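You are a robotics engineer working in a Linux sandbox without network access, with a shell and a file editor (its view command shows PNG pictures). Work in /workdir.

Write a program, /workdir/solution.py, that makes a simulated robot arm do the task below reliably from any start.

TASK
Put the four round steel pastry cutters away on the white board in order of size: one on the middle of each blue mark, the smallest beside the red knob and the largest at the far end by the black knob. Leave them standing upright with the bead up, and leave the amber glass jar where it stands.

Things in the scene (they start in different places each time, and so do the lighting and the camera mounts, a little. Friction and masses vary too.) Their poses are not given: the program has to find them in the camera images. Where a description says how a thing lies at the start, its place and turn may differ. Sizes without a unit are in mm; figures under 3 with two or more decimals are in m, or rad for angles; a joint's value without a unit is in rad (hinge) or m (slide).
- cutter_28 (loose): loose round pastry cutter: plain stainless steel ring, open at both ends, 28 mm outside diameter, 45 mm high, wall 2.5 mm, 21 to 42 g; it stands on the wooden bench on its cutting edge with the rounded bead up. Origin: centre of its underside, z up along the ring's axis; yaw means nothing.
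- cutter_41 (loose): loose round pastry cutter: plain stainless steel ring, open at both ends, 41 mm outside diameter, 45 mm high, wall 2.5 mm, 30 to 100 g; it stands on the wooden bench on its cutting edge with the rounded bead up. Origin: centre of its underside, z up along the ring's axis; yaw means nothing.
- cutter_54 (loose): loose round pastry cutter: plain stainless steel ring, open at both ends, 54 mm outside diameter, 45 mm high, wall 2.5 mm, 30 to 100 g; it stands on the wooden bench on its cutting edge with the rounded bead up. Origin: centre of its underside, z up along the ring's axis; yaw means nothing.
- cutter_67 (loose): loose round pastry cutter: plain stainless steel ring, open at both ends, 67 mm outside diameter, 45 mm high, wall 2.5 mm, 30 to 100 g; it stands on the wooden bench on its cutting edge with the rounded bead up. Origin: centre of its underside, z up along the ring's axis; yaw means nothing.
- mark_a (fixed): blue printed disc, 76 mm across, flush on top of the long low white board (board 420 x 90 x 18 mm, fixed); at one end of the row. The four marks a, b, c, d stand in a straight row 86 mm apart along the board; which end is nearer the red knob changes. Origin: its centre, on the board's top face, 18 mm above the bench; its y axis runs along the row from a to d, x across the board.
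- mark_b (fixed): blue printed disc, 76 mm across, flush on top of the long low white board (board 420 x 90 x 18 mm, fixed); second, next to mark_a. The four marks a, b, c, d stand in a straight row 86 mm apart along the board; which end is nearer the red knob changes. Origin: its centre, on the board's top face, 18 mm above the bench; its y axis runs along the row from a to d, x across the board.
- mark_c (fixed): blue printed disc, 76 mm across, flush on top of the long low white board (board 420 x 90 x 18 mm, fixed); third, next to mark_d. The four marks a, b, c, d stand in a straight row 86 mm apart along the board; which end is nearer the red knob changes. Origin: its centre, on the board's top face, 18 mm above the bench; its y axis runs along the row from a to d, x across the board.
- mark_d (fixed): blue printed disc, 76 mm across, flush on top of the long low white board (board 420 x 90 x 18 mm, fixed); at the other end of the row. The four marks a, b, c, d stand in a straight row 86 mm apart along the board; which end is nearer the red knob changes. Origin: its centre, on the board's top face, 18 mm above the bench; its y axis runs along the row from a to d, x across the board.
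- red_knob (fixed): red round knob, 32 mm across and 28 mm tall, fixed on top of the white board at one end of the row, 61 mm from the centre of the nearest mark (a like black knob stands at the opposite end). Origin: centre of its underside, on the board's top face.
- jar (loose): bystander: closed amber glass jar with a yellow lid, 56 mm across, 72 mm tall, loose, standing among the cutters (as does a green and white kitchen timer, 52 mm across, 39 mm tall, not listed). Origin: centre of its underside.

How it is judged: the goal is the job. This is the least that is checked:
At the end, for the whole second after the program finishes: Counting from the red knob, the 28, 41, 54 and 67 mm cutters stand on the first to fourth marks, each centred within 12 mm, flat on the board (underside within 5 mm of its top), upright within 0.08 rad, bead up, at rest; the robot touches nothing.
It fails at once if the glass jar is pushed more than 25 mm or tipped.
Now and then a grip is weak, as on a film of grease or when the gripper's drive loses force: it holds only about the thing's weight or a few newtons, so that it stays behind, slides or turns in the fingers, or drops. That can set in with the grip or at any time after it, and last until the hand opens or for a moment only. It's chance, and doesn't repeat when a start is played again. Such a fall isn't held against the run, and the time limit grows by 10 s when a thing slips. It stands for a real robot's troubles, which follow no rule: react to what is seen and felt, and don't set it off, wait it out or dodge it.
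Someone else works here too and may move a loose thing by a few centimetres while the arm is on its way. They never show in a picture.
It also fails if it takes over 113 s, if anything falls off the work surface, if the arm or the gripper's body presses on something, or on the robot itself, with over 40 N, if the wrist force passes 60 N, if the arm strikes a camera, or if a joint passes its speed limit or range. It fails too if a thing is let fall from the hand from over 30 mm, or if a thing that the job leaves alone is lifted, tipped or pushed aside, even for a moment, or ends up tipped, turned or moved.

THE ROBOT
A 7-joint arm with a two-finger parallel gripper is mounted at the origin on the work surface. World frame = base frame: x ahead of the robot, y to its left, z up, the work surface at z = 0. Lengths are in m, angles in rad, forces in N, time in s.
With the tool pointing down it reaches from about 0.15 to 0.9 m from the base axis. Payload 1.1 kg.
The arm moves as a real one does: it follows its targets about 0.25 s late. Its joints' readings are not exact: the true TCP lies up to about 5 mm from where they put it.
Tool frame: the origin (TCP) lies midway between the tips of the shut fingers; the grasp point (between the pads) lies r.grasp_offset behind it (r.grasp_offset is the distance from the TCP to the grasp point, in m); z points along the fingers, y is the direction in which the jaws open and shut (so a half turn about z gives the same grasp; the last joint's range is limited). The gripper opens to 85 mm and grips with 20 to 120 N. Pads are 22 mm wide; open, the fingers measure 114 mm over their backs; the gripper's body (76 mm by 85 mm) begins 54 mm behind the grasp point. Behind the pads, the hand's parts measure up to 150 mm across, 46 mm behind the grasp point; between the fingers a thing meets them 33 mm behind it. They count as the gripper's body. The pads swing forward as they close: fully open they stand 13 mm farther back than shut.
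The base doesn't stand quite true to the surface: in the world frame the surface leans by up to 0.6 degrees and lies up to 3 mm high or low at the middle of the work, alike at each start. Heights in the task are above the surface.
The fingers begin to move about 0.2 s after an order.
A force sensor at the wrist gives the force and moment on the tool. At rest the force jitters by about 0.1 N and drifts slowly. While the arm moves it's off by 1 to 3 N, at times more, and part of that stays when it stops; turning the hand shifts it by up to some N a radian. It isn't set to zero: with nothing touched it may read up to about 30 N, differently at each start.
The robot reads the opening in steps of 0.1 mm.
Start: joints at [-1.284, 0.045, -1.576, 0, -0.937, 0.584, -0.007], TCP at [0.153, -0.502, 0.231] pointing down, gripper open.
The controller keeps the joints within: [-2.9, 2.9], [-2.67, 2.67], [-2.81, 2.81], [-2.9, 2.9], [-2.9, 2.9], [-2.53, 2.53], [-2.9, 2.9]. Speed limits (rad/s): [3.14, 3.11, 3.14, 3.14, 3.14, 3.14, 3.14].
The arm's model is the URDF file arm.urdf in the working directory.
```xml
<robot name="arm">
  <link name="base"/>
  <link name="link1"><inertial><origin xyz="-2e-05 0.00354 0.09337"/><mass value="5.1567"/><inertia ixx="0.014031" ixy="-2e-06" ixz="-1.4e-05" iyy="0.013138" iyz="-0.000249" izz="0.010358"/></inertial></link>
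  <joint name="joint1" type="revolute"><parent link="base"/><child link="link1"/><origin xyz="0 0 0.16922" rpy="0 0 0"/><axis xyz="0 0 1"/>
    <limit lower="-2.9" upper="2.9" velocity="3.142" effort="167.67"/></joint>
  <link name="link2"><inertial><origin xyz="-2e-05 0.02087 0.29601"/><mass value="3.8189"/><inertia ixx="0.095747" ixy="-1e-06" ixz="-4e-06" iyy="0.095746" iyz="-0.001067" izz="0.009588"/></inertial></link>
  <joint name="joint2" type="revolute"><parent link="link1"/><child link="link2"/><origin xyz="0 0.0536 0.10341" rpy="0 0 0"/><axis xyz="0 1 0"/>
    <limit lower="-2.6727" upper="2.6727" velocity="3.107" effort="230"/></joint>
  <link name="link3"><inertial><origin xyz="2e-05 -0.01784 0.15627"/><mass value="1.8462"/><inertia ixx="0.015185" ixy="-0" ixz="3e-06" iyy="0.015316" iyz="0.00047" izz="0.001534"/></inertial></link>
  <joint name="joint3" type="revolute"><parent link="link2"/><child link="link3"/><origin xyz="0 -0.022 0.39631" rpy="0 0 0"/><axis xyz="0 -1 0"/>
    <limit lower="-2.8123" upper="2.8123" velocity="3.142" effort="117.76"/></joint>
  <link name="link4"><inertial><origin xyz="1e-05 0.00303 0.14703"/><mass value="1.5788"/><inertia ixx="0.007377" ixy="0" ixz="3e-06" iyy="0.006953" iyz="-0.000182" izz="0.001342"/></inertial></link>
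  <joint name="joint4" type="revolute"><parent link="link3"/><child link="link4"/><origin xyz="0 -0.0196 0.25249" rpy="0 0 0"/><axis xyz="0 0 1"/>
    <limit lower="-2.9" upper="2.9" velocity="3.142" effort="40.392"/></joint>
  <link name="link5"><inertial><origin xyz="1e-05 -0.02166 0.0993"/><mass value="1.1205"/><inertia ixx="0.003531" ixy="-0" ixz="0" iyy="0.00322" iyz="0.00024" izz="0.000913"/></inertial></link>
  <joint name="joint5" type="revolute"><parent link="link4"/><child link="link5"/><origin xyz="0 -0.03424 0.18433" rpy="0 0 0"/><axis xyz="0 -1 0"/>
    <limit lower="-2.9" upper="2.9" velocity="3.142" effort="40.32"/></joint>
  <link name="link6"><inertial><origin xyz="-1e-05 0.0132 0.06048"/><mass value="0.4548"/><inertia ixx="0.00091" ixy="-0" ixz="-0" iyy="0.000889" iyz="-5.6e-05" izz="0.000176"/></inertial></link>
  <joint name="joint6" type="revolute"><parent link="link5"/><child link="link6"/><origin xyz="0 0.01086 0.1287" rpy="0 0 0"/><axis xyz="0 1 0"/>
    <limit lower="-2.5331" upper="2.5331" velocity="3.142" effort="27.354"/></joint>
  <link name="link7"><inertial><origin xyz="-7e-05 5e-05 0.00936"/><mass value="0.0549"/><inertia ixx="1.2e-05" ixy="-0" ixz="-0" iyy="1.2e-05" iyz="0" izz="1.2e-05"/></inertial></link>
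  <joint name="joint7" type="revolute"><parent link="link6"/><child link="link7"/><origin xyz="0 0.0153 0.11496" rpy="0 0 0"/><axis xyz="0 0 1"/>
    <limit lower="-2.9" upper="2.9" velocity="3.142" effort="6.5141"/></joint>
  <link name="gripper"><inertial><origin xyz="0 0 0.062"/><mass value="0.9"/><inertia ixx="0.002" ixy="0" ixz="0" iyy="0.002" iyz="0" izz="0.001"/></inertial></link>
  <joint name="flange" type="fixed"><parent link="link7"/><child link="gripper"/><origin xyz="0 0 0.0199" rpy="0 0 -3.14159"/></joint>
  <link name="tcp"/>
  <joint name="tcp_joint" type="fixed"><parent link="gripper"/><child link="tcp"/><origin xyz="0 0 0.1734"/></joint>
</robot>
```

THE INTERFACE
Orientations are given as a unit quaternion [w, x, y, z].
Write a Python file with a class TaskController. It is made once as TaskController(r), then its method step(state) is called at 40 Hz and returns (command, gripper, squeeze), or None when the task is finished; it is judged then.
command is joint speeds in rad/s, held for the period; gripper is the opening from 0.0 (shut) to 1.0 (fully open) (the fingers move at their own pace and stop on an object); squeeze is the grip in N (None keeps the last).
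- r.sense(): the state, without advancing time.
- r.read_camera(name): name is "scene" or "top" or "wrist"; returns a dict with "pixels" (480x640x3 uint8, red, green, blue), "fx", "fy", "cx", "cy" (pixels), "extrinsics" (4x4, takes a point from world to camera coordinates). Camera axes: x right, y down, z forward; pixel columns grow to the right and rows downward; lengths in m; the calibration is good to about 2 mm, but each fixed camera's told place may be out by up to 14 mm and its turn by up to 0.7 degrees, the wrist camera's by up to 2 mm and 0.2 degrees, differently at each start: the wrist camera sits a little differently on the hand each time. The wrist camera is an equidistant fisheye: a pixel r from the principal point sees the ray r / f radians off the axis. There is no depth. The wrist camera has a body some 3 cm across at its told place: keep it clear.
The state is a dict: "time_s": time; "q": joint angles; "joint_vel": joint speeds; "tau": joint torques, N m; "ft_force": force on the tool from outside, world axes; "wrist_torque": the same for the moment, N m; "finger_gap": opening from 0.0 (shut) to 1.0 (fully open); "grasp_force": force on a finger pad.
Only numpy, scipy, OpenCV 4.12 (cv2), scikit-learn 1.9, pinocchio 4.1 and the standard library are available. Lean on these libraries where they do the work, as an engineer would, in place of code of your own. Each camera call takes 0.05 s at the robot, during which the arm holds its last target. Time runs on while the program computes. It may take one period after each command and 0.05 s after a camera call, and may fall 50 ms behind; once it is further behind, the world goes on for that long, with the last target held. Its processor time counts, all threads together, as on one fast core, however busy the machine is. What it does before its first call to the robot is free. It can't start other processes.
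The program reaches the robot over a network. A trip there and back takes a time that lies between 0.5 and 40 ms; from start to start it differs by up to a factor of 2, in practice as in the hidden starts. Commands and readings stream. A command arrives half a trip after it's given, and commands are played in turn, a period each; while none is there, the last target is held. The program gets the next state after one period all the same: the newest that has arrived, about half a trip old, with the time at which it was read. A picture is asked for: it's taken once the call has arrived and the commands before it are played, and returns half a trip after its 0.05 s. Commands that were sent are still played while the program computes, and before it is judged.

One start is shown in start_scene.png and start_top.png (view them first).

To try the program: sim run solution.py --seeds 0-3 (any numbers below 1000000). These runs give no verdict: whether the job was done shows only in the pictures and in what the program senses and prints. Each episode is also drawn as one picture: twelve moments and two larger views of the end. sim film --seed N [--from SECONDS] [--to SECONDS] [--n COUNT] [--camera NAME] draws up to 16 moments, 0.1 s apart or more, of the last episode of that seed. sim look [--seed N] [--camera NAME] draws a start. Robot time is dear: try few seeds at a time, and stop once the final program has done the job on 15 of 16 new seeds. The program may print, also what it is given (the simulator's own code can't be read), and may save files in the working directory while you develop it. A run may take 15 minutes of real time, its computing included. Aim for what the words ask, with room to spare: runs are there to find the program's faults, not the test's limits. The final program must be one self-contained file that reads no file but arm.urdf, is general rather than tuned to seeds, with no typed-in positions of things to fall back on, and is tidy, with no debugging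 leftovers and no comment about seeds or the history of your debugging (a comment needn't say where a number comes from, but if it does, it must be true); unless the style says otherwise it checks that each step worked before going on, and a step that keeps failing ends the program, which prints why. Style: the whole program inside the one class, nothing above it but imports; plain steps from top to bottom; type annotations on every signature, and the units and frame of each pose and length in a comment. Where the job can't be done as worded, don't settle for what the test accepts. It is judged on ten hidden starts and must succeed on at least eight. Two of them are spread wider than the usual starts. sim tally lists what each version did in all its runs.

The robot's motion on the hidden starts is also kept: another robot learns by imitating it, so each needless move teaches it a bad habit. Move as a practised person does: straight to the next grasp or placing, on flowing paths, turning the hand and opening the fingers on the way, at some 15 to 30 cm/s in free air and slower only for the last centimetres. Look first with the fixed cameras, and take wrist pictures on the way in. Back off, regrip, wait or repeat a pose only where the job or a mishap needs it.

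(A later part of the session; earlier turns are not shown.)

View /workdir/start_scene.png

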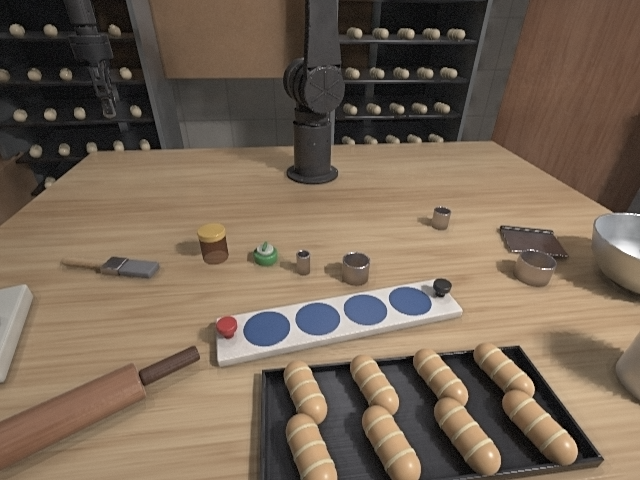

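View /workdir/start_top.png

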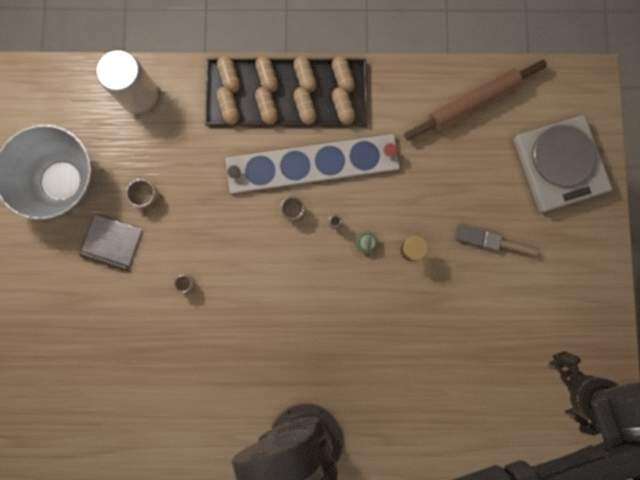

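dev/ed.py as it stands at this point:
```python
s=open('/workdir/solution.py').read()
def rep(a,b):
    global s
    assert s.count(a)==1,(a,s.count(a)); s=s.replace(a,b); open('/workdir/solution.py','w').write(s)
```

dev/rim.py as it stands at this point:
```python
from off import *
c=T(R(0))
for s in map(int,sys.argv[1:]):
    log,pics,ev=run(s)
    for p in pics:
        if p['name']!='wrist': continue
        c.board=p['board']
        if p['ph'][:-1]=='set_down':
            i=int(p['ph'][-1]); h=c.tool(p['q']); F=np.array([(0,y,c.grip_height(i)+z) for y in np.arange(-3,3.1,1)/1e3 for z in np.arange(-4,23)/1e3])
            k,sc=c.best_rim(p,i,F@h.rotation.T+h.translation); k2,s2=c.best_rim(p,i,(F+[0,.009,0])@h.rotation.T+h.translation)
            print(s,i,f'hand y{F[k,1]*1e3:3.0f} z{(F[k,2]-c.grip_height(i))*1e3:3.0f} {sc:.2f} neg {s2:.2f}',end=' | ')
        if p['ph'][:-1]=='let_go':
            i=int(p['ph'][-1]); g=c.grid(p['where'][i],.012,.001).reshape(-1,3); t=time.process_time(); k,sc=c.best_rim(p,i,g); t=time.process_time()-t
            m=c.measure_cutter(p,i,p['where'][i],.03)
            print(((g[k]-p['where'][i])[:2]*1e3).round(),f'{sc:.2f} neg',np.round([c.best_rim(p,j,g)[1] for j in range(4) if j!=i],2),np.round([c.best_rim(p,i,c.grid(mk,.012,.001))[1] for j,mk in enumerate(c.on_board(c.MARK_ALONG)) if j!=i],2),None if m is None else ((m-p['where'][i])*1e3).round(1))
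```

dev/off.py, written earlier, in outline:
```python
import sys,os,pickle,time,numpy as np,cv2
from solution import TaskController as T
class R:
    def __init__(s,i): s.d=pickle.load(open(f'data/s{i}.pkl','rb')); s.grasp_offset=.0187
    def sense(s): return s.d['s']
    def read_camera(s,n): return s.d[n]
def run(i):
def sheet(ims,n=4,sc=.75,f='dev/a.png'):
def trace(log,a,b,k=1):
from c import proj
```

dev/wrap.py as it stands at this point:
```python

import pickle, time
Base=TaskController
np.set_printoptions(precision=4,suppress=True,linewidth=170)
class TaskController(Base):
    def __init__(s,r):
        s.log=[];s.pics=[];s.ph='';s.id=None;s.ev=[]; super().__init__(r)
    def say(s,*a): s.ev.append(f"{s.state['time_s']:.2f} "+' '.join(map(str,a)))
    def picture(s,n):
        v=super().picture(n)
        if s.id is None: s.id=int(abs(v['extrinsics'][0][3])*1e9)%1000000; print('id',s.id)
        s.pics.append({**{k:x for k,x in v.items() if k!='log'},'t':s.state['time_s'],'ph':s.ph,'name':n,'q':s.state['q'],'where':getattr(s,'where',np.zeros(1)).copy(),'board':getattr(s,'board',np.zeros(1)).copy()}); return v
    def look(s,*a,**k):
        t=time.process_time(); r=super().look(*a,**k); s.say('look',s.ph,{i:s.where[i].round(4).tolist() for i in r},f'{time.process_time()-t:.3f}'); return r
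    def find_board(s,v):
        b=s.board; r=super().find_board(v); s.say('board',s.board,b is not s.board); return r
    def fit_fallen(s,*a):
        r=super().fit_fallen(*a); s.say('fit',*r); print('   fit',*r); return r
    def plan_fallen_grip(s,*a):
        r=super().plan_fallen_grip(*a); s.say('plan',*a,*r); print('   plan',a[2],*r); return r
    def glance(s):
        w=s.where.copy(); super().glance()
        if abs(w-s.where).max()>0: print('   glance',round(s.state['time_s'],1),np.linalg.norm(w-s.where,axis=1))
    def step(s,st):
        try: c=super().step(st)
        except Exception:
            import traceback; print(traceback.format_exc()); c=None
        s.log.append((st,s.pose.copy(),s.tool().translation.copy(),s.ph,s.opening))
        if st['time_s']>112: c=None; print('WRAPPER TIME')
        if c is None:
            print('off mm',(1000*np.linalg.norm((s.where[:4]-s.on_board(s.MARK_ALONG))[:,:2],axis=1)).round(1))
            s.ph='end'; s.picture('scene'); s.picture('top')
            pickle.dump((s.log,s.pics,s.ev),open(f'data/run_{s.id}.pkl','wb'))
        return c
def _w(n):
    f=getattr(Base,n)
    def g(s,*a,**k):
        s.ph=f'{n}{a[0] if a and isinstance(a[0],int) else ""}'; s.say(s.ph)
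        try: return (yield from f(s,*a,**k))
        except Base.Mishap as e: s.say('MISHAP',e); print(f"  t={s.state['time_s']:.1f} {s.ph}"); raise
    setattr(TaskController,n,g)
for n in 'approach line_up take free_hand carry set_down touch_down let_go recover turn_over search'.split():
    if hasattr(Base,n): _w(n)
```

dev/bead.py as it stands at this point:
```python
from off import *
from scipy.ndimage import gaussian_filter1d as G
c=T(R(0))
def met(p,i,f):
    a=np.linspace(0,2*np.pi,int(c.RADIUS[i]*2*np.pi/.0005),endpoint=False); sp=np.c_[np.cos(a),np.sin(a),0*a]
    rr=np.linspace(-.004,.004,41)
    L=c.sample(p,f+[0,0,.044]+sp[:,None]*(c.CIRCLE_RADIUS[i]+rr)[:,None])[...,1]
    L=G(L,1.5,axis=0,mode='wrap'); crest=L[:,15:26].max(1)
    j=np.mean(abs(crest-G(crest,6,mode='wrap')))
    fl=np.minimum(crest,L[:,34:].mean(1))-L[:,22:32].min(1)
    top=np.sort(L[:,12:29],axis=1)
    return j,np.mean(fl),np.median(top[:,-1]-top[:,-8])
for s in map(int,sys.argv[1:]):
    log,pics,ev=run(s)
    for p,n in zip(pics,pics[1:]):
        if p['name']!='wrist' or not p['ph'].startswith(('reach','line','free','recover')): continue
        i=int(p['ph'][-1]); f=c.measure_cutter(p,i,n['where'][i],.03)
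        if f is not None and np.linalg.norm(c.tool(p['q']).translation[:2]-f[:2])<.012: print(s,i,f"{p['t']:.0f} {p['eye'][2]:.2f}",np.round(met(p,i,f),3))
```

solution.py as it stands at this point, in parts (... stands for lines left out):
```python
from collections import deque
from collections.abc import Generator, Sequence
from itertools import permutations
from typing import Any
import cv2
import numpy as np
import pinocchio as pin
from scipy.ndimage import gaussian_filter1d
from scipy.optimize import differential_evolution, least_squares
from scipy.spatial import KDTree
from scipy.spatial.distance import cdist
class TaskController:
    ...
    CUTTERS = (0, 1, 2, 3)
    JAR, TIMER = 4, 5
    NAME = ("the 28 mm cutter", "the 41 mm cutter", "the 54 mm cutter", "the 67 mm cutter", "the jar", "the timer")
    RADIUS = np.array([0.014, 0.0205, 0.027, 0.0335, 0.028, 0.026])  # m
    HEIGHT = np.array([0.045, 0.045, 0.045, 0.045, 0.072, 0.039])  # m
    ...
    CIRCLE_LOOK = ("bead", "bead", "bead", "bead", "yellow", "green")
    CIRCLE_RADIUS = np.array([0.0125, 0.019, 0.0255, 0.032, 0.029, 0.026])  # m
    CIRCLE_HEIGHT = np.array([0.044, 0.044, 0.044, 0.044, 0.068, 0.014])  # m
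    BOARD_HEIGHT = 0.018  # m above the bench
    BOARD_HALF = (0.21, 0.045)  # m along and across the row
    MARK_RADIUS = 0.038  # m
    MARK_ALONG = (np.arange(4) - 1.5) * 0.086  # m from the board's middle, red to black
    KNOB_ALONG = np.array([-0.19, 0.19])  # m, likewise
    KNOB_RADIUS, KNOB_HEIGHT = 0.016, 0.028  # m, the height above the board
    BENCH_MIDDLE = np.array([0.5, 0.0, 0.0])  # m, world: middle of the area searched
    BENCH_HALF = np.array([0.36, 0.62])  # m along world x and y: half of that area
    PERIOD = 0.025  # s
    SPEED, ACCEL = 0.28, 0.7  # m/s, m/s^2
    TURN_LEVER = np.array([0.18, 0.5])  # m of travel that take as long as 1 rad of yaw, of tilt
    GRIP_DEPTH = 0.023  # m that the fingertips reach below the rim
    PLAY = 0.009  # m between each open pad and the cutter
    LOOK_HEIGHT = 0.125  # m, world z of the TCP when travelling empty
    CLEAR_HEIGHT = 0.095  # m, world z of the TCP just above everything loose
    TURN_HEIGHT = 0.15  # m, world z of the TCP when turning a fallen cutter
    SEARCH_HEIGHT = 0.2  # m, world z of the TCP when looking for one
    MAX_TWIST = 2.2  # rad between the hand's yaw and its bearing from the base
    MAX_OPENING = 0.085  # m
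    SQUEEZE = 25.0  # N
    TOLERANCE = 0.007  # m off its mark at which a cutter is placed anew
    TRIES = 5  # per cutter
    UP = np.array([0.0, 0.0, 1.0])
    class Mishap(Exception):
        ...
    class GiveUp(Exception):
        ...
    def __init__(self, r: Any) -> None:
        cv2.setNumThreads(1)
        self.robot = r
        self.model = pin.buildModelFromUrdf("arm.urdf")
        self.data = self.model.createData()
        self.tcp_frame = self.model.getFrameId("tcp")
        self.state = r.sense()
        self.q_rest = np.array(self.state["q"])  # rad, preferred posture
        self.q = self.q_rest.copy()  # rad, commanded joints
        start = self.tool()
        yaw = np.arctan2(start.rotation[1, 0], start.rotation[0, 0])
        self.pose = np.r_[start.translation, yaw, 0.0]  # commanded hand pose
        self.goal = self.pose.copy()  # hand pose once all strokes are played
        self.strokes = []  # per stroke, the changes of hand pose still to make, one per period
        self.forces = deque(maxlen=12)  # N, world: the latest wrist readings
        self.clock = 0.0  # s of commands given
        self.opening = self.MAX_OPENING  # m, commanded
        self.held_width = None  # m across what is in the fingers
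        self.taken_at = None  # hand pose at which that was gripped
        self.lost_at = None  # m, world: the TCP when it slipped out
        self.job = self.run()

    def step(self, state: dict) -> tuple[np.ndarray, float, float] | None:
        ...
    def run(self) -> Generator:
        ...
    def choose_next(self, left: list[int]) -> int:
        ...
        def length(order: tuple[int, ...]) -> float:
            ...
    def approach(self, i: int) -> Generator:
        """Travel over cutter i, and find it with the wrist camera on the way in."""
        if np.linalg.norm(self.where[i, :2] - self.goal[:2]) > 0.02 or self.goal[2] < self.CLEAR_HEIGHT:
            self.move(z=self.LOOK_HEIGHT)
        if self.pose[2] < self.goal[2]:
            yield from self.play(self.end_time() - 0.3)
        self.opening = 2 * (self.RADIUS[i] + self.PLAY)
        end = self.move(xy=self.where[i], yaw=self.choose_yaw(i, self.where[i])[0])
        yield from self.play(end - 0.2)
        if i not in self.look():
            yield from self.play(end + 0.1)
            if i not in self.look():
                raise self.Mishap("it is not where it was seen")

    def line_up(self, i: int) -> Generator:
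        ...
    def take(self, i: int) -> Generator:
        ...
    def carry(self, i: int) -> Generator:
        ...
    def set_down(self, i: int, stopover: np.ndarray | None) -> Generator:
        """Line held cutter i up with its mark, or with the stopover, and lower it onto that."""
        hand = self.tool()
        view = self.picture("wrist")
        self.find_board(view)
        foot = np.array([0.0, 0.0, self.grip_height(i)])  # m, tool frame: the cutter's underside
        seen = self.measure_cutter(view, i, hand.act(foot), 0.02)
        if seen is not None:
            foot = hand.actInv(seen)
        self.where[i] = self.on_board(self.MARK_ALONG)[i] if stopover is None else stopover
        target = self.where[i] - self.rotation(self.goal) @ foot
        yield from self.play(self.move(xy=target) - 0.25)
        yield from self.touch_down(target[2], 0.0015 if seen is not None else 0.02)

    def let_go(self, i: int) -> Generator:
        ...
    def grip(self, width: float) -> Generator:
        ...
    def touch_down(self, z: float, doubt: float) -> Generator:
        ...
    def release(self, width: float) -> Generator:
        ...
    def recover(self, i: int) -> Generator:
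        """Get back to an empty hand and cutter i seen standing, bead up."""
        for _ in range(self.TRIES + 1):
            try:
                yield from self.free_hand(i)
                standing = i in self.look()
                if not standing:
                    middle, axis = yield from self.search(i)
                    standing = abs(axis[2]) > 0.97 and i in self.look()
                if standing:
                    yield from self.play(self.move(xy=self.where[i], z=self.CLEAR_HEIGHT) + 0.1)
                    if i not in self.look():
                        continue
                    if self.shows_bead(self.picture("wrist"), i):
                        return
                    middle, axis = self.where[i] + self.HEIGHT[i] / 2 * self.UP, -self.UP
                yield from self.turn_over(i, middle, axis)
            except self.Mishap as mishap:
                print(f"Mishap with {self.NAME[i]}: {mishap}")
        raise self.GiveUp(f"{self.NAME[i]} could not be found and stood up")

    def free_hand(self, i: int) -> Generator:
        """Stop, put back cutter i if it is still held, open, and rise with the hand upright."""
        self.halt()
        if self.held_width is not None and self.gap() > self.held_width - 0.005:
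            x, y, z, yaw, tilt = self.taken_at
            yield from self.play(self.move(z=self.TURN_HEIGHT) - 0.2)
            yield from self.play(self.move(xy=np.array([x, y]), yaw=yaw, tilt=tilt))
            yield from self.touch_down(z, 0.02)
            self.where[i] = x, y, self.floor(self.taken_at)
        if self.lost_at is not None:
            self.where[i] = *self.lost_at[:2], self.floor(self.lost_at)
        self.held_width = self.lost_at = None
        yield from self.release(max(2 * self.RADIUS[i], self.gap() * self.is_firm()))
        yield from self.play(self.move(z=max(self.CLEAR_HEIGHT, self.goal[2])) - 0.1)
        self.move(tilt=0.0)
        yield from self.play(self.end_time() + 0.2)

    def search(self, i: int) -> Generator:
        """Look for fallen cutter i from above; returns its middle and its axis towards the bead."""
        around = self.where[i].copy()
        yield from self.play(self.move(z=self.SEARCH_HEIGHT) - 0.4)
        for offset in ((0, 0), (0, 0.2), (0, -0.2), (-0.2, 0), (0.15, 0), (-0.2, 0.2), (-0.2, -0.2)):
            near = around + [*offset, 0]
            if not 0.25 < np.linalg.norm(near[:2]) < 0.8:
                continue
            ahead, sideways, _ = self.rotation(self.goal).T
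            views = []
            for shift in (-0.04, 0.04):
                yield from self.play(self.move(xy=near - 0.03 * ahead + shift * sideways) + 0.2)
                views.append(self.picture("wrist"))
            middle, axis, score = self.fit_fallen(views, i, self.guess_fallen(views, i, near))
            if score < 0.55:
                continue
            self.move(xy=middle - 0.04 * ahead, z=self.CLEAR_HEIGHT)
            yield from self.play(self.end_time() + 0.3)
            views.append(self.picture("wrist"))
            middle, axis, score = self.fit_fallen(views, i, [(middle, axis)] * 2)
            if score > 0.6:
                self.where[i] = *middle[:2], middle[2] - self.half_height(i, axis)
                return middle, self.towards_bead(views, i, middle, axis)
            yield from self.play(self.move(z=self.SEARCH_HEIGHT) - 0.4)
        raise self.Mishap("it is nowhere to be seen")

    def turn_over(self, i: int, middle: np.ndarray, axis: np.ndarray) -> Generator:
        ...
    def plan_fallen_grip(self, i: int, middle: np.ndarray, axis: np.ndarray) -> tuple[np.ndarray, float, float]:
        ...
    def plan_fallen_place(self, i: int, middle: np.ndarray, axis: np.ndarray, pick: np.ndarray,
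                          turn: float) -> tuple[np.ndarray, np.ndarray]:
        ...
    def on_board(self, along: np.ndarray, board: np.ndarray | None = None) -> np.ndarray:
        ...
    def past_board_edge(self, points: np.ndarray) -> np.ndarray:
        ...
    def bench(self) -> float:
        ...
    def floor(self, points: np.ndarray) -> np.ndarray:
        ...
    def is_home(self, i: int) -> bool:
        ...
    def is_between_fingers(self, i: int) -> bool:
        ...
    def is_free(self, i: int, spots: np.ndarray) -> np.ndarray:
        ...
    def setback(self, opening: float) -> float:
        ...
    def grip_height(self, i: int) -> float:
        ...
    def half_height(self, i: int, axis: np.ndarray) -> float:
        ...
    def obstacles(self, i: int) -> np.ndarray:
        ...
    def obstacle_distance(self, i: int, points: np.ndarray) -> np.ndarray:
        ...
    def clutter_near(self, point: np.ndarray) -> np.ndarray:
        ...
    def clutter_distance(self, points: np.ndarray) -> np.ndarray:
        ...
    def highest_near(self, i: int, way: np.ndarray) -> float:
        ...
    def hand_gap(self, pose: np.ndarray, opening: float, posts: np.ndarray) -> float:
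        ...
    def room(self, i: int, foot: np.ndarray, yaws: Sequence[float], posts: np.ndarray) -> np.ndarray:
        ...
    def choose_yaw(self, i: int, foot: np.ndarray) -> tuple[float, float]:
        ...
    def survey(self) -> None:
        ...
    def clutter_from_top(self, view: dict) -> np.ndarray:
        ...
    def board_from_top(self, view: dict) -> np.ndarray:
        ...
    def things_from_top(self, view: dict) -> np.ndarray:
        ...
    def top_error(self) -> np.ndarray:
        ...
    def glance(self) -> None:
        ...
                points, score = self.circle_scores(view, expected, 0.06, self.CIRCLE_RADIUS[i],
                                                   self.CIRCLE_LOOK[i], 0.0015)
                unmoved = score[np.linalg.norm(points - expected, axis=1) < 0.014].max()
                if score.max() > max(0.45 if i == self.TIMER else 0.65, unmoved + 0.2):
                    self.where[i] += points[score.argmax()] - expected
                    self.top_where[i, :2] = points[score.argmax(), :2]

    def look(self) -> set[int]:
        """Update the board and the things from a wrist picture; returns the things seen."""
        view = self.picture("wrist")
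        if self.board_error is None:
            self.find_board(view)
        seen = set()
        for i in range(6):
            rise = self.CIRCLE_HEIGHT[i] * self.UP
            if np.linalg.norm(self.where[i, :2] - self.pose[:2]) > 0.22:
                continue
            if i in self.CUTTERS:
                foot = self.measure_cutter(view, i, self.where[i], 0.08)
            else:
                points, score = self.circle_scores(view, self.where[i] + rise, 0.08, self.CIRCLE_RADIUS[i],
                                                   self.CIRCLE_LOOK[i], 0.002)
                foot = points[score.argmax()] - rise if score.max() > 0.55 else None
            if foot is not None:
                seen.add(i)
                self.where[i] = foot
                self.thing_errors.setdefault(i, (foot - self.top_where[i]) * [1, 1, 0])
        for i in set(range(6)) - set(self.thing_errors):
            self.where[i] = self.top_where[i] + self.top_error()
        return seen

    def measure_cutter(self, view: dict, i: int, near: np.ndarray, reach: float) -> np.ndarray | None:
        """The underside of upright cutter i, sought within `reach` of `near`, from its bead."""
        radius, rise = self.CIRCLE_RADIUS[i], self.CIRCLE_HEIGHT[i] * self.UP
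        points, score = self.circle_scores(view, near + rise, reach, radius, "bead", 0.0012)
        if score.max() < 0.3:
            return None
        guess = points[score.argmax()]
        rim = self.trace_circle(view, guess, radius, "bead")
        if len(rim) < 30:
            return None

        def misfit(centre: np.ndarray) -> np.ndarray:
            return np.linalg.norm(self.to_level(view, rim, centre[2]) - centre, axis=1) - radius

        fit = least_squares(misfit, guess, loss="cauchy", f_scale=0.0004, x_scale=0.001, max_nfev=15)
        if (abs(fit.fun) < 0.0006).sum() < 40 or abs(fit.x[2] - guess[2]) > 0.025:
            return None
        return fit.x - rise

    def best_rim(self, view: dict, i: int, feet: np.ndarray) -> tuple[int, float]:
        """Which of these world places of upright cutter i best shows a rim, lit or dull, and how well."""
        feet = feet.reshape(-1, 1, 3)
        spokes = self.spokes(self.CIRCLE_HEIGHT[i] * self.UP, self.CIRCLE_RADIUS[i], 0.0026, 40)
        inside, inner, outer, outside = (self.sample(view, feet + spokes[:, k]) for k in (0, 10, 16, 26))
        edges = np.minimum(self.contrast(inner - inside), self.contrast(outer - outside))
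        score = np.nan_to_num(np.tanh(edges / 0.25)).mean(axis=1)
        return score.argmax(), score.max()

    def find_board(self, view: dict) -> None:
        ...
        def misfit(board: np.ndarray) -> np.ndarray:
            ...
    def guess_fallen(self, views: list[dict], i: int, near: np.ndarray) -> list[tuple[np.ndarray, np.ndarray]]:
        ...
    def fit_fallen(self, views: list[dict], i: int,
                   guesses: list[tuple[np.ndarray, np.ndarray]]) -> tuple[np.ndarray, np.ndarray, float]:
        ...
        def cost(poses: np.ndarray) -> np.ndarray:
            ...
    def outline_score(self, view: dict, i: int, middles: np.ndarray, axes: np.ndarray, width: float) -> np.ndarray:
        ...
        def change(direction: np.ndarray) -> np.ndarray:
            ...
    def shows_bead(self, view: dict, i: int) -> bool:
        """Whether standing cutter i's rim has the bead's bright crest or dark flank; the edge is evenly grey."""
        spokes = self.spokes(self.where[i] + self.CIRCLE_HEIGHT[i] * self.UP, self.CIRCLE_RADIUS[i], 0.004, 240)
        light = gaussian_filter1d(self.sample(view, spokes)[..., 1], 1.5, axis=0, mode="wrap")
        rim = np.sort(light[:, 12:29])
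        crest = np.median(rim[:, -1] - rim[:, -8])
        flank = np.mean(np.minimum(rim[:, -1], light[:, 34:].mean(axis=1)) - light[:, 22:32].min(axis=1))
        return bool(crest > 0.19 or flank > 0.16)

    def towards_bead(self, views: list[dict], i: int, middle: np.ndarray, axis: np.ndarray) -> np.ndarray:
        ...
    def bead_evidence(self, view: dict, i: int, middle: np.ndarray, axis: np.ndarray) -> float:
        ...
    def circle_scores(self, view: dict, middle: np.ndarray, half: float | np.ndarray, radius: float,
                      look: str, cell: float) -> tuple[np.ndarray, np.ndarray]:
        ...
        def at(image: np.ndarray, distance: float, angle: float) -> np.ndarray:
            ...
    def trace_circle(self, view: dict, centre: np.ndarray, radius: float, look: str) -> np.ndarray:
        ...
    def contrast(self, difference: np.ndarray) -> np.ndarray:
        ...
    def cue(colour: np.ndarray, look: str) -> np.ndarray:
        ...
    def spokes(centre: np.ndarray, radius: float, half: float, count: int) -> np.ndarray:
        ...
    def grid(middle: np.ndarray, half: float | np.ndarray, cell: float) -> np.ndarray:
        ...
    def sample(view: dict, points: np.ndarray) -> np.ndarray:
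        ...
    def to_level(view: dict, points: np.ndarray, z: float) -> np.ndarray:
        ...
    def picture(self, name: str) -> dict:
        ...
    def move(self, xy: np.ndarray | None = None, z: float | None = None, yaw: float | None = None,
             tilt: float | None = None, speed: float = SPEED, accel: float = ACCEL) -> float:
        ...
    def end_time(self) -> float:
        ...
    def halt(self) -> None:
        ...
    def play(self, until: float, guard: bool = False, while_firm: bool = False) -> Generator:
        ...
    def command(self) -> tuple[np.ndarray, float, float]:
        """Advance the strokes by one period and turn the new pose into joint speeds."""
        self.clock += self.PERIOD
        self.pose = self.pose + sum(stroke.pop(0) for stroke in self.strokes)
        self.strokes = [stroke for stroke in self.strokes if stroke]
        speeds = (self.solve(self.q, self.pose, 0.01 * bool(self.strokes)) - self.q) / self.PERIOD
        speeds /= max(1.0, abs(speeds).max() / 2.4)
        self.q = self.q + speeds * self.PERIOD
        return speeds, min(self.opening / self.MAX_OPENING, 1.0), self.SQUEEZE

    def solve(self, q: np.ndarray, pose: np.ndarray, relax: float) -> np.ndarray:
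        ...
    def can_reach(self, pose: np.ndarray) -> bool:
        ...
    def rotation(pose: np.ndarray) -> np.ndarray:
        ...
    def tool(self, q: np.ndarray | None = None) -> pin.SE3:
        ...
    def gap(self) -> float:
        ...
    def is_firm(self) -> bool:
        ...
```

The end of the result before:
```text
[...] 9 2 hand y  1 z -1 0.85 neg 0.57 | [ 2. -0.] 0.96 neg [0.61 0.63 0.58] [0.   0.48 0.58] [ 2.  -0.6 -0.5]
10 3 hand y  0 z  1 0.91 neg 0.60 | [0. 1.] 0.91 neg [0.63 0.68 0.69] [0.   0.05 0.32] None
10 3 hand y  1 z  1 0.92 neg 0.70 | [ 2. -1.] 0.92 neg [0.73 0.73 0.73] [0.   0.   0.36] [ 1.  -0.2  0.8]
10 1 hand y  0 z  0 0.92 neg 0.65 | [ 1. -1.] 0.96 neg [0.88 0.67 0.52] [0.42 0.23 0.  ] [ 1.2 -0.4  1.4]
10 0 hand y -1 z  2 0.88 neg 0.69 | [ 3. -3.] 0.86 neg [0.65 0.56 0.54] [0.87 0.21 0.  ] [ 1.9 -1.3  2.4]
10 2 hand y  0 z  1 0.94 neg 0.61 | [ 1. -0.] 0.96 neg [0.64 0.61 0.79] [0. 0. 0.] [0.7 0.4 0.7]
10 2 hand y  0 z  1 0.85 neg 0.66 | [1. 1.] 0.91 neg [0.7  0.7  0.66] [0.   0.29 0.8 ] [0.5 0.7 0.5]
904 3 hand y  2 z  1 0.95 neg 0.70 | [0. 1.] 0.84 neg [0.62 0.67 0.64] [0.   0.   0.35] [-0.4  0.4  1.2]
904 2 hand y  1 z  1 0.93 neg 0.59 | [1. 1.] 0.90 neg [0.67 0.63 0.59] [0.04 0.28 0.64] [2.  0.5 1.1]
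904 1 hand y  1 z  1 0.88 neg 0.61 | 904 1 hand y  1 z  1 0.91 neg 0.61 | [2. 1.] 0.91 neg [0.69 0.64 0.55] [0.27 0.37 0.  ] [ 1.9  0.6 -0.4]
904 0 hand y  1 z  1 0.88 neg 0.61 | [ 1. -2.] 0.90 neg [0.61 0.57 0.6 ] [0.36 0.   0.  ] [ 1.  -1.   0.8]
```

```bash
cd /workdir/dev; python bead.py 5 6 7 8 9 10; python - <<'E'
from ed import rep
rep('''        score = np.nan_to_num(np.tanh(edges / 0.25)).mean(axis=1)''','''        uneven = self.contrast(inner - np.roll(inner, 1, axis=1))
        score = np.nan_to_num(np.tanh((edges - uneven) / 0.25)).mean(axis=1)''')
rep("0.0026, 40)","0.0026, 60)")
E
python rim.py 0 6 8 9 10 | cut -c1-105
```

```text
5 0 3 0.24 [0.025 0.375 0.414]
5 2 9 0.24 [0.028 0.348 0.352]
5 3 15 0.24 [0.008 0.459 0.55 ]
5 1 21 0.24 [0.023 0.371 0.426]
6 0 3 0.25 [0.035 0.206 0.236]
6 3 9 0.24 [0.031 0.162 0.251]
6 2 17 0.24 [0.031 0.146 0.274]
6 1 22 0.24 [0.038 0.135 0.188]
7 2 2 0.24 [0.024 0.133 0.177]
7 3 9 0.24 [0.022 0.16  0.242]
7 0 16 0.24 [0.036 0.193 0.23 ]
7 1 26 0.25 [0.029 0.165 0.195]
8 0 3 0.24 [0.036 0.25  0.187]
8 0 10 0.23 [0.045 0.139 0.179]
8 0 10 0.24 [0.034 0.142 0.174]
8 0 51 0.24 [0.028 0.232 0.206]
8 0 51 0.24 [0.023 0.221 0.197]
8 0 51 0.24 [0.024 0.215 0.204]
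8 0 52 0.23 [0.027 0.239 0.208]
8 2 58 0.24 [0.023 0.178 0.17 ]
8 3 64 0.24 [0.026 0.199 0.292]
8 3 87 0.24 [0.03  0.239 0.223]
8 3 87 0.24 [0.031 0.204 0.213]
8 3 87 0.24 [0.03  0.208 0.22 ]
8 3 88 0.23 [0.033 0.205 0.221]
8 1 93 0.25 [0.031 0.186 0.207]
8 1 99 0.23 [0.033 0.222 0.194]
8 1 100 0.24 [0.028 0.187 0.189]
8 1 100 0.24 [0.028 0.192 0.177]
9 3 3 0.24 [0.023 0.158 0.348]
9 0 9 0.25 [0.033 0.207 0.249]
9 1 17 0.24 [0.023 0.149 0.188]
9 2 23 0.24 [0.026 0.17  0.162]
10 3 2 0.24 [0.038 0.265 0.364]
10 3 26 0.24 [0.03  0.317 0.253]
10 3 27 0.24 [0.028 0.326 0.249]
10 3 27 0.24 [0.031 0.299 0.241]
10 3 27 0.23 [0.038 0.331 0.249]
10 1 35 0.24 [0.031 0.353 0.261]
10 0 41 0.24 [0.035 0.211 0.281]
10 2 47 0.24 [0.035 0.292 0.233]
0 2 hand y  2 z  1 0.72 neg 0.11 | [ 1. -1.] 0.55 neg [0.2  0.28 0.12] [0.   0.06 0.04] [ 1.5 -0.1 -0. ]
0 1 hand y  3 z  2 0.63 neg 0.27 | [ 3. -3.] 0.56 neg [ 0.41  0.15 -0.04] [0.08 0.36 0.  ] [1.9 0.5 0.8]
0 0 hand y  3 z  3 0.59 neg 0.18 | [3. 2.] 0.63 neg [ 0.17 -0.05 -0.17] [0.48 0.   0.  ] [2.2 0.8 2.6]
0 3 hand y  3 z  5 0.22 neg -0.06 | [0. 2.] 0.50 neg [0.12 0.11 0.14] [0.  0.  0.1] [0.9 1.9 1.2]
6 0 hand y  3 z  0 0.58 neg 0.16 | [-1.  0.] 0.54 neg [ 0.29  0.   -0.07] [0.07 0.   0.  ] [-0.7 -4.3 10.
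6 3 hand y  2 z  1 0.67 neg 0.11 | [-2. -0.] 0.52 neg [0.14 0.12 0.18] [0.   0.   0.07] [-1.5  0.2  0.6]
6 2 hand y  2 z  2 0.68 neg 0.26 | [2. 0.] 0.43 neg [0.23 0.21 0.05] [0.   0.02 0.09] [ 1.9  1.6 -0.1]
6 1 hand y  2 z  2 0.67 neg 0.28 | [2. 1.] 0.56 neg [ 0.35  0.21 -0.02] [0.17 0.06 0.  ] [2.9 1.4 1. ]
8 0 hand y  0 z -3 0.76 neg 0.14 | [-1.  1.] 0.62 neg [ 0.18  0.05 -0.11] [0.01 0.   0.  ] None
8 0 hand y  0 z  2 0.56 neg 0.20 | [1. 1.] 0.57 neg [ 0.19  0.03 -0.11] [0.12 0.   0.  ] [1.  1.4 2.5]
8 2 hand y  1 z -2 0.65 neg -0.02 | [ 2. -1.] 0.51 neg [0.15 0.27 0.15] [ 0.05  0.04 -0.01] [1.2 0.1 2.2]
8 3 hand y  0 z  2 0.51 neg -0.08 | [ 3. -2.] 0.54 neg [0.06 0.16 0.15] [0.   0.   0.12] None
8 3 hand y  1 z  1 0.58 neg -0.08 | [4. 2.] 0.46 neg [0.11 0.09 0.14] [0.   0.   0.04] [2.1 0.3 3.1]
8 1 hand y  1 z -1 0.76 neg 0.05 | [-1.  1.] 0.61 neg [ 0.41  0.3  -0.  ] [-0.01  0.36  0.17] None
9 3 hand y  2 z  2 0.39 neg 0.11 | [3. 2.] 0.48 neg [0.12 0.18 0.17] [0.   0.   0.06] [2.3 0.4 1.8]
9 0 hand y  2 z  0 0.40 neg 0.03 | [-0. -3.] 0.67 neg [ 0.18 -0.04 -0.12] [0.08 0.02 0.  ] [ 5.   2.1 12.
9 1 hand y  1 z  0 0.43 neg 0.05 | [-0.  0.] 0.66 neg [ 0.3   0.17 -0.04] [0.15 0.04 0.12] [3.2 1.8 8.6]
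9 2 hand y  2 z -1 0.60 neg -0.01 | [ 2. -0.] 0.83 neg [0.25 0.27 0.1 ] [ 0.   -0.01  0.23] [ 2.  -0.6 -0
10 3 hand y  0 z  1 0.71 neg -0.11 | [0. 1.] 0.53 neg [0.14 0.26 0.16] [0.   0.   0.09] None
10 3 hand y  1 z  1 0.59 neg 0.08 | [ 1. -2.] 0.59 neg [0.02 0.15 0.23] [0.   0.   0.09] [ 1.  -0.2  0.8]
10 1 hand y  0 z  0 0.63 neg -0.07 | [ 1. -1.] 0.66 neg [ 0.41  0.14 -0.02] [0.03 0.01 0.  ] [ 1.2 -0.4  
10 0 hand y -1 z  4 0.64 neg 0.12 | [ 2. -2.] 0.64 neg [ 0.17 -0.02 -0.1 ] [0.44 0.03 0.  ] [ 1.9 -1.3  2
10 2 hand y -1 z  3 0.73 neg -0.04 | [ 1. -0.] 0.79 neg [0.34 0.28 0.12] [0. 0. 0.] [0.7 0.4 0.7]
10 2 hand y -1 z  3 0.44 neg -0.09 | [1. 1.] 0.54 neg [0.25 0.23 0.22] [0.   0.01 0.37] [0.5 0.7 0.5]
```

```bash
cd /workdir/dev; python - <<'E'
import ed,re
from ed import rep
s=ed.s
a=s.index("    def look(self)"); b=s.index("    def measure_cutter")
rep(s[a:b],'''    def sees(self, wanted: int) -> bool:
        """Update the things near the hand from a wrist picture; True if cutter `wanted` stands in it."""
        view = self.picture("wrist")
        if self.board_error is None:
            self.find_board(view)
        found = False
        for i in np.flatnonzero(np.linalg.norm(self.where[:, :2] - self.pose[:2], axis=1) < 0.22):
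            foot = self.measure_cutter(view, i) if i in self.CUTTERS else self.measure_bystander(view, i)
            if foot is None and i == wanted:
                foot = self.best_rim(view, i, self.grid(self.where[i], 0.012, 0.001), 0.33)
            if foot is not None:
                found |= i == wanted
                self.where[i] = foot
                self.thing_errors.setdefault(i, (foot - self.top_where[i]) * [1, 1, 0])
        for i in set(range(6)) - set(self.thing_errors):
            self.where[i] = self.top_where[i] + self.top_error()
        return found

    def measure_bystander(self, view: dict, i: int) -> np.ndarray | None:
        """The underside (world) of the jar or the timer, from its coloured disc."""
        rise = self.CIRCLE_HEIGHT[i] * self.UP
        points, score = self.circle_scores(view, self.where[i] + rise, 0.08, self.CIRCLE_RADIUS[i],
                                           self.CIRCLE_LOOK[i], 0.002)
        return points[score.argmax()] - rise if score.max() > 0.55 else None

''')
rep('''i: int, near: np.ndarray, reach: float) -> np.ndarray | None:
        """The underside of upright cutter i, sought within `reach` of `near`, from its bead."""''','''i: int) -> np.ndarray | None:
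        """The underside (world) of standing cutter i, from the place and size of its bright bead."""''')
rep("view, near + rise, reach, radius","view, self.where[i] + rise, 0.08, radius")
rep('''        return fit.x - rise
''','''        floor = self.floor(fit.x)
        leeway = 0.002 if self.past_board_edge(fit.x) < 0 else 0.008
        z = np.clip(fit.x[2] - rise[2], floor - leeway, floor + leeway)
        return self.to_level(view, fit.x, z + rise[2]) - rise
''')
rep('''feet: np.ndarray) -> tuple[int, float]:
        """Which of these world places of upright cutter i best shows a rim, lit or dull, and how well."""''','''feet: np.ndarray, least: float) -> np.ndarray | None:
        """Of these undersides (world) for upright cutter i, the one that best shows a rim, even a dull one."""''')
rep("        return score.argmax(), score.max()","        return feet[score.argmax(), 0] if score.max() > least else None")
rep('''        seen = self.measure_cutter(view, i, hand.act(foot), 0.02)
        if seen is not None:
            foot = hand.actInv(seen)
''','''        slides = np.mgrid[0:1, -3:4, -12:23].reshape(3, -1).T / 1000  # m, tool frame
        seen = self.best_rim(view, i, hand.translation + (foot + slides) @ hand.rotation.T, 0.2)
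        slide = 0.02 if seen is None else hand.actInv(seen)[2] - foot[2]
''')
rep("0.0015 if seen is not None else 0.02)","0.001 if slide < 0.0055 else slide + 0.002)")
ed.s=ed.s.replace("i not in self.look()","not self.sees(i)").replace("i in self.look()","self.sees(i)")
a=ed.s.index("                standing = self.sees(i)"); b=ed.s.index("                yield from self.turn_over")
rep(ed.s[a:b],'''                standing = self.sees(i)
                if not standing:
                    middle, axis = yield from self.search(i)
                    standing = abs(axis[2]) > 0.9 and self.sees(i)
                if standing:
                    if not self.tumbled:
                        return
                    yield from self.play(self.move(xy=self.where[i], z=self.CLEAR_HEIGHT) + 0.1)
                    if not self.sees(i):
                        continue
                    if self.shows_bead(self.picture("wrist"), i):
                        self.tumbled = False
                        return
                    middle, axis = self.where[i] + self.HEIGHT[i] / 2 * self.UP, -self.UP
                self.tumbled = True
''')
rep('''            self.where[i] = *self.lost_at[:2], self.floor(self.lost_at)
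''','''            self.where[i] = *self.lost_at[:2], self.floor(self.lost_at)
            self.tumbled |= np.linalg.norm((self.lost_at - self.taken_at[:3])[:2]) > 0.02
''')
rep('''        self.job =''','''        self.tumbled = False  # whether the cutter being recovered may have turned over
        self.job =''')
rep("self.where[i] = *middle[:2], middle[2] - self.half_height(i, axis)","self.where[i] = *middle[:2], self.floor(middle)")
rep("crest > 0.19 or flank > 0.16","crest > 0.17 or flank > 0.115")
rep("max() / 2.4","max() / 2.0")
w=open('wrap.py').read()
a=w.index("    def look");b=w.index("    def find_board")
w=w[:a]+'''    def sees(s,i):
        w=s.where.copy(); r=super().sees(i); s.say('sees',s.ph,r,{k:s.where[k].round(4).tolist() for k in range(6) if (w[k]!=s.where[k]).any() and k in s.thing_errors}); return r
'''+w[b:]
open('wrap.py','w').write(w)
b=open('bead.py').read().replace("f=c.measure_cutter(p,i,n['where'][i],.03)","c.where=n['where']; c.board=n['board']; f=c.measure_cutter(p,i)"); open('bead.py','w').write(b)
E
python - <<'E'
from off import *
for s,a,b in((7,17,22),(10,48.3,53)):
    log,pics,ev=run(s); print('\n'.join(e[:100] for e in ev if a<float(e.split()[0])<b)); trace(log,a,b,5)
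E
```

```text
17.14 carry0
17.39 set_down0
17.39 board [ 0.5505 -0.0764  0.0177  1.4665] False
17.39 touch_down
18.18 let_go0
18.43 look let_go0 {0: [0.4783, 0.2435, -0.0016], 4: [0.4565, 0.1481, 0.0]} 0.014
18.43 take0
19.00 carry0
21.20 set_down0
21.20 board [ 0.5516 -0.076   0.0177  1.4654] True
21.20 touch_down
17.02 take0        zc 19.3 z 21.5 dxy [0.4 0.5] F [ 0.  -0.1 -0.1] gap 40.1 gf 0.0
17.14 carry0       zc 19.3 z 21.1 dxy [0.9 0.5] F [-1.4 -0.5 10.4] gap 27.0 gf 25.5
17.27 carry0       zc 24.2 z 21.1 dxy [0.9 0.5] F [-1.6 -0.3  9.5] gap 27.0 gf 25.4
17.39 touch_down   zc 38.2 z 21.0 dxy [0.9 0.5] F [-0.1 -0.1 -0.3] gap 26.4 gf 9.3
17.57 touch_down   zc 20.7 z 27.0 dxy [-1.9 -2.3] F [-0.5 -0.3 -0.1] gap 26.4 gf 8.3
17.70 touch_down   zc 19.2 z 29.0 dxy [-0.8 -1.3] F [-0.  -0.  -0.2] gap 26.4 gf 8.3
17.82 touch_down   zc 17.7 z 26.2 dxy [ 0.5 -0.1] F [ 0.4 -0.  -0.9] gap 26.4 gf 8.3
17.95 touch_down   zc 16.2 z 23.0 dxy [1.6 0.6] F [ 0.3  0.2 -0.4] gap 26.4 gf 8.3
18.07 touch_down   zc 14.7 z 20.7 dxy [2.2 1. ] F [0.1 0.1 0.9] gap 26.4 gf 8.4
18.20 let_go0      zc 16.3 z 18.4 dxy [1.9 0.8] F [ 0.4 -0.1  0.8] gap 26.5 gf 8.3
18.38 let_go0      zc 18.8 z 16.0 dxy [0.9 0.3] F [-0.1  0.   0.7] gap 26.5 gf 8.3
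18.55 take0        zc 19.9 z 16.0 dxy [0.6 0.8] F [-0.1 -0.   0. ] gap 45.9 gf 0.0
18.68 take0        zc 19.9 z 16.5 dxy [0.2 0.6] F [ 0.1  0.1 -0.3] gap 46.0 gf 0.0
18.80 take0        zc 19.9 z 17.9 dxy [-0.4  0.2] F [0.2 0.1 0. ] gap 46.0 gf 0.0
18.93 take0        zc 19.9 z 18.8 dxy [-0.6  0.1] F [-0.1  0.   0.2] gap 32.8 gf 0.0
19.05 carry0       zc 20.5 z 19.3 dxy [-0.7  0.1] F [-0.2 -0.2 -0.8] gap 26.0 gf 29.1
19.18 carry0       zc 30.7 z 19.6 dxy [-0.7  0.1] F [ 0.1 -0.2 -0.8] gap 26.0 gf 29.1
19.30 carry0       zc 56.4 z 22.8 dxy [-0.6  0.1] F [ 0.2 -0.3 -1.2] gap 26.0 gf 29.1
19.43 carry0       zc 87.4 z 35.2 dxy [-0.8  0.7] F [-0.7 -0.5 -1.5] gap 26.0 gf 29.1
19.55 carry0       zc 108.1 z 58.7 dxy [-1.  10.7] F [-0.   0.2 -0.9] gap 26.0 gf 29.1
19.68 carry0       zc 113.5 z 85.2 dxy [-2.3 33.9] F [-0.   1.  -0.3] gap 26.0 gf 29.1
19.80 carry0       zc 113.5 z 103.1 dxy [-4.8 56.1] F [-1.   0.3 -0.1] gap 26.0 gf 29.1
19.93 carry0       zc 113.5 z 113.1 dxy [-3.8 68. ] F [0.5 1.5 0.1] gap 26.0 gf 29.1
20.05 carry0       zc 113.5 z 116.3 dxy [-4.4 71.8] F [ 0.3  0.7 -0.1] gap 26.0 gf 29.1
20.18 carry0       zc 113.5 z 117.2 dxy [-5.4 72.8] F [1.2 0.9 0.5] gap 26.0 gf 29.1
20.30 carry0       zc 113.5 z 117.6 dxy [-5.9 73.1] F [-0.8  0.2  0.6] gap 26.0 gf 29.1
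20.43 carry0       zc 113.5 z 117.7 dxy [-6.1 73.1] F [-0.5  0.9 -0.8] gap 26.0 gf 29.1
20.55 carry0       zc 113.5 z 117.7 dxy [-6.9 73. ] F [-0.2 -0.1 -0.9] gap 26.0 gf 29.1
20.68 carry0       zc 113.5 z 117.5 dxy [-9.1 73. ] F [-0.1 -0.3 -0.4] gap 26.0 gf 29.1
20.80 carry0       zc 113.5 z 117.7 dxy [-9.3 73.2] F [1.1 0.5 0.5] gap 26.0 gf 29.1
20.93 carry0       zc 113.5 z 117.8 dxy [-9.3 73.3] F [-0.5 -0.2  0.1] gap 26.0 gf 29.1
21.05 carry0       zc 113.5 z 117.9 dxy [-9.3 72.5] F [ 0.5 -0.6 -0.5] gap 26.0 gf 29.1
21.18 carry0       zc 113.5 z 118.0 dxy [-8.  62.1] F [ 0.7  0.3 -0.7] gap 26.0 gf 29.1
21.36 touch_down   zc 109.1 z 117.9 dxy [-4.8 27.4] F [ 0.  -0.2  0. ] gap 26.0 gf 29.1
21.48 touch_down   zc 92.1 z 116.1 dxy [-2. 12.] F [-0.7 -0.3  0.3] gap 26.0 gf 29.1
21.61 touch_down   zc 73.4 z 108.1 dxy [-1.1  4.9] F [-0.5 -0.2 -1. ] gap 26.0 gf 29.1
21.73 touch_down   zc 60.3 z 95.3 dxy [2.8 0.9] F [ 0.3 -0.7 -0.5] gap 26.0 gf 29.1
21.86 touch_down   zc 59.2 z 77.6 dxy [1.4 0.6] F [ 0.1 -0.4 -0.3] gap 26.0 gf 29.1
21.98 touch_down   zc 57.7 z 66.0 dxy [0.1 0.5] F [ 0.   0.5 -1. ] gap 26.0 gf 29.1
48.61 let_go2
48.86 look let_go2 {2: [0.4119, -0.1117, -0.0013]} 0.017
48.86 take2
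49.43 carry2
51.03 set_down2
51.03 board [0.6193 0.045  0.0168 1.4302] True
51.03 touch_down
48.31 touch_down   zc 15.6 z 22.0 dxy [ 0.8 -0.1] F [ 0.  -0.5  0.1] gap 52.4 gf 0.7
48.43 touch_down   zc 14.1 z 20.1 dxy [ 2.  -0.6] F [-0.   0.1  0.1] gap 52.4 gf 0.9
48.56 touch_down   zc 12.6 z 18.2 dxy [ 2.4 -0.7] F [0.4 0.  0.6] gap 52.4 gf 1.3
48.73 let_go2      zc 17.2 z 15.0 dxy [ 1.2 -0.4] F [ 0.5 -0.1 -0.1] gap 52.4 gf 1.0
48.86 take2        zc 17.2 z 14.4 dxy [ 0.9 -0.4] F [ 0.5 -0.3  0.2] gap 58.1 gf 0.0
49.03 take2        zc 17.4 z 14.8 dxy [-0.1 -1.4] F [ 0.4 -0.1  0. ] gap 72.0 gf 0.0
49.16 take2        zc 17.4 z 16.1 dxy [ 0.  -1.4] F [ 0.2 -0.3  0.1] gap 72.0 gf 0.0
49.28 take2        zc 17.4 z 17.1 dxy [ 0.2 -1.5] F [ 0.3 -0.4  0. ] gap 69.6 gf 0.0
49.41 take2        zc 17.4 z 17.6 dxy [ 0.4 -1.2] F [-1.5 -0.6 23. ] gap 51.9 gf 21.1
49.53 carry2       zc 20.4 z 17.7 dxy [ 0.6 -0.7] F [ 0.  -0.1 -0.4] gap 51.8 gf 26.4
49.66 carry2       zc 37.4 z 18.2 dxy [ 0.4 -0.3] F [ 0.6 -0.4 -0.6] gap 51.8 gf 26.4
49.78 carry2       zc 66.3 z 22.9 dxy [-2.3  0.5] F [-0.2 -0.2 -1.4] gap 51.8 gf 26.4
49.91 carry2       zc 91.3 z 40.2 dxy [-4.9 -2.6] F [ 0.6 -0.5  0.2] gap 51.8 gf 26.4
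50.03 carry2       zc 101.0 z 65.6 dxy [-15.5 -15.7] F [ 0.3 -1.   0.9] gap 51.8 gf 26.4
50.16 carry2       zc 101.5 z 86.7 dxy [-32.3 -33. ] F [ 0.1 -0.8  0.2] gap 51.8 gf 26.4
50.28 carry2       zc 101.5 z 98.8 dxy [-43.9 -44. ] F [-0.4 -0.6  0.5] gap 51.8 gf 26.4
50.41 carry2       zc 101.5 z 103.2 dxy [-50.7 -48.4] F [-0.3 -0.6 -0.5] gap 51.8 gf 26.4
50.53 carry2       zc 101.5 z 104.7 dxy [-52.7 -50.2] F [ 0.2 -0.4  0.7] gap 51.8 gf 26.4
50.66 carry2       zc 101.5 z 105.4 dxy [-53.5 -50.8] F [-0.1  0.1 -0.4] gap 51.8 gf 26.4
50.78 carry2       zc 101.5 z 105.7 dxy [-53.8 -50.9] F [ 0.7  0.2 -1. ] gap 51.8 gf 26.4
50.91 carry2       zc 101.5 z 105.9 dxy [-52.8 -49.8] F [ 0.5  0.1 -0.5] gap 51.8 gf 26.4
51.03 touch_down   zc 101.5 z 106.0 dxy [-43.2 -40.9] F [ 0.4 -0.5  0.3] gap 51.8 gf 26.4
51.21 touch_down   zc 94.4 z 105.6 dxy [-18.4 -18. ] F [ 0.8  0.2 -0.7] gap 51.8 gf 26.4
51.33 touch_down   zc 76.3 z 103.6 dxy [-7.4 -7.2] F [0.4 0.  0.3] gap 51.8 gf 26.4
51.46 touch_down   zc 59.5 z 93.9 dxy [-3.5 -2.7] F [ 1.  -0.1 -0.8] gap 51.8 gf 26.4
51.58 touch_down   zc 55.5 z 80.1 dxy [ 1.1 -1. ] F [ 0.4 -0.6 -0.5] gap 51.8 gf 26.4
51.71 touch_down   zc 54.6 z 66.6 dxy [ 1.1 -0.6] F [ 0.6 -0.4 -0.9] gap 51.8 gf 26.4
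51.83 touch_down   zc 53.1 z 59.7 dxy [ 0.5 -0.4] F [ 0.1  0.2 -0.4] gap 51.8 gf 26.4
51.96 touch_down   zc 51.6 z 57.1 dxy [ 1.2 -0.1] F [ 0.3 -0.3 -0.2] gap 51.8 gf 26.4
52.08 touch_down   zc 50.1 z 55.1 dxy [2.1 0.2] F [ 0.3 -0.3 -0.5] gap 51.8 gf 26.4
52.21 touch_down   zc 48.6 z 53.2 dxy [1.9 0.2] F [ 0.3 -0.1 -0.2] gap 51.8 gf 26.4
52.33 touch_down   zc 47.1 z 51.3 dxy [1.2 0.1] F [ 0.4 -0.3 -0.2] gap 51.8 gf 26.4
52.46 touch_down   zc 45.6 z 49.6 dxy [0.9 0.1] F [ 0.3 -0.3 -0.5] gap 51.8 gf 26.4
52.58 touch_down   zc 44.1 z 47.9 dxy [0.6 0.1] F [ 0.3 -0.1 -0.3] gap 51.8 gf 26.4
52.71 touch_down   zc 42.6 z 46.4 dxy [0.5 0.1] F [ 0.2  0.  -0.4] gap 51.8 gf 26.4
52.83 touch_down   zc 41.1 z 44.8 dxy [0.4 0.1] F [ 0.3 -0.2 -0.4] gap 51.8 gf 26.4
52.96 touch_down   zc 39.6 z 43.3 dxy [0.4 0.1] F [ 0.4 -0.4 -0.4] gap 51.8 gf 26.4
```

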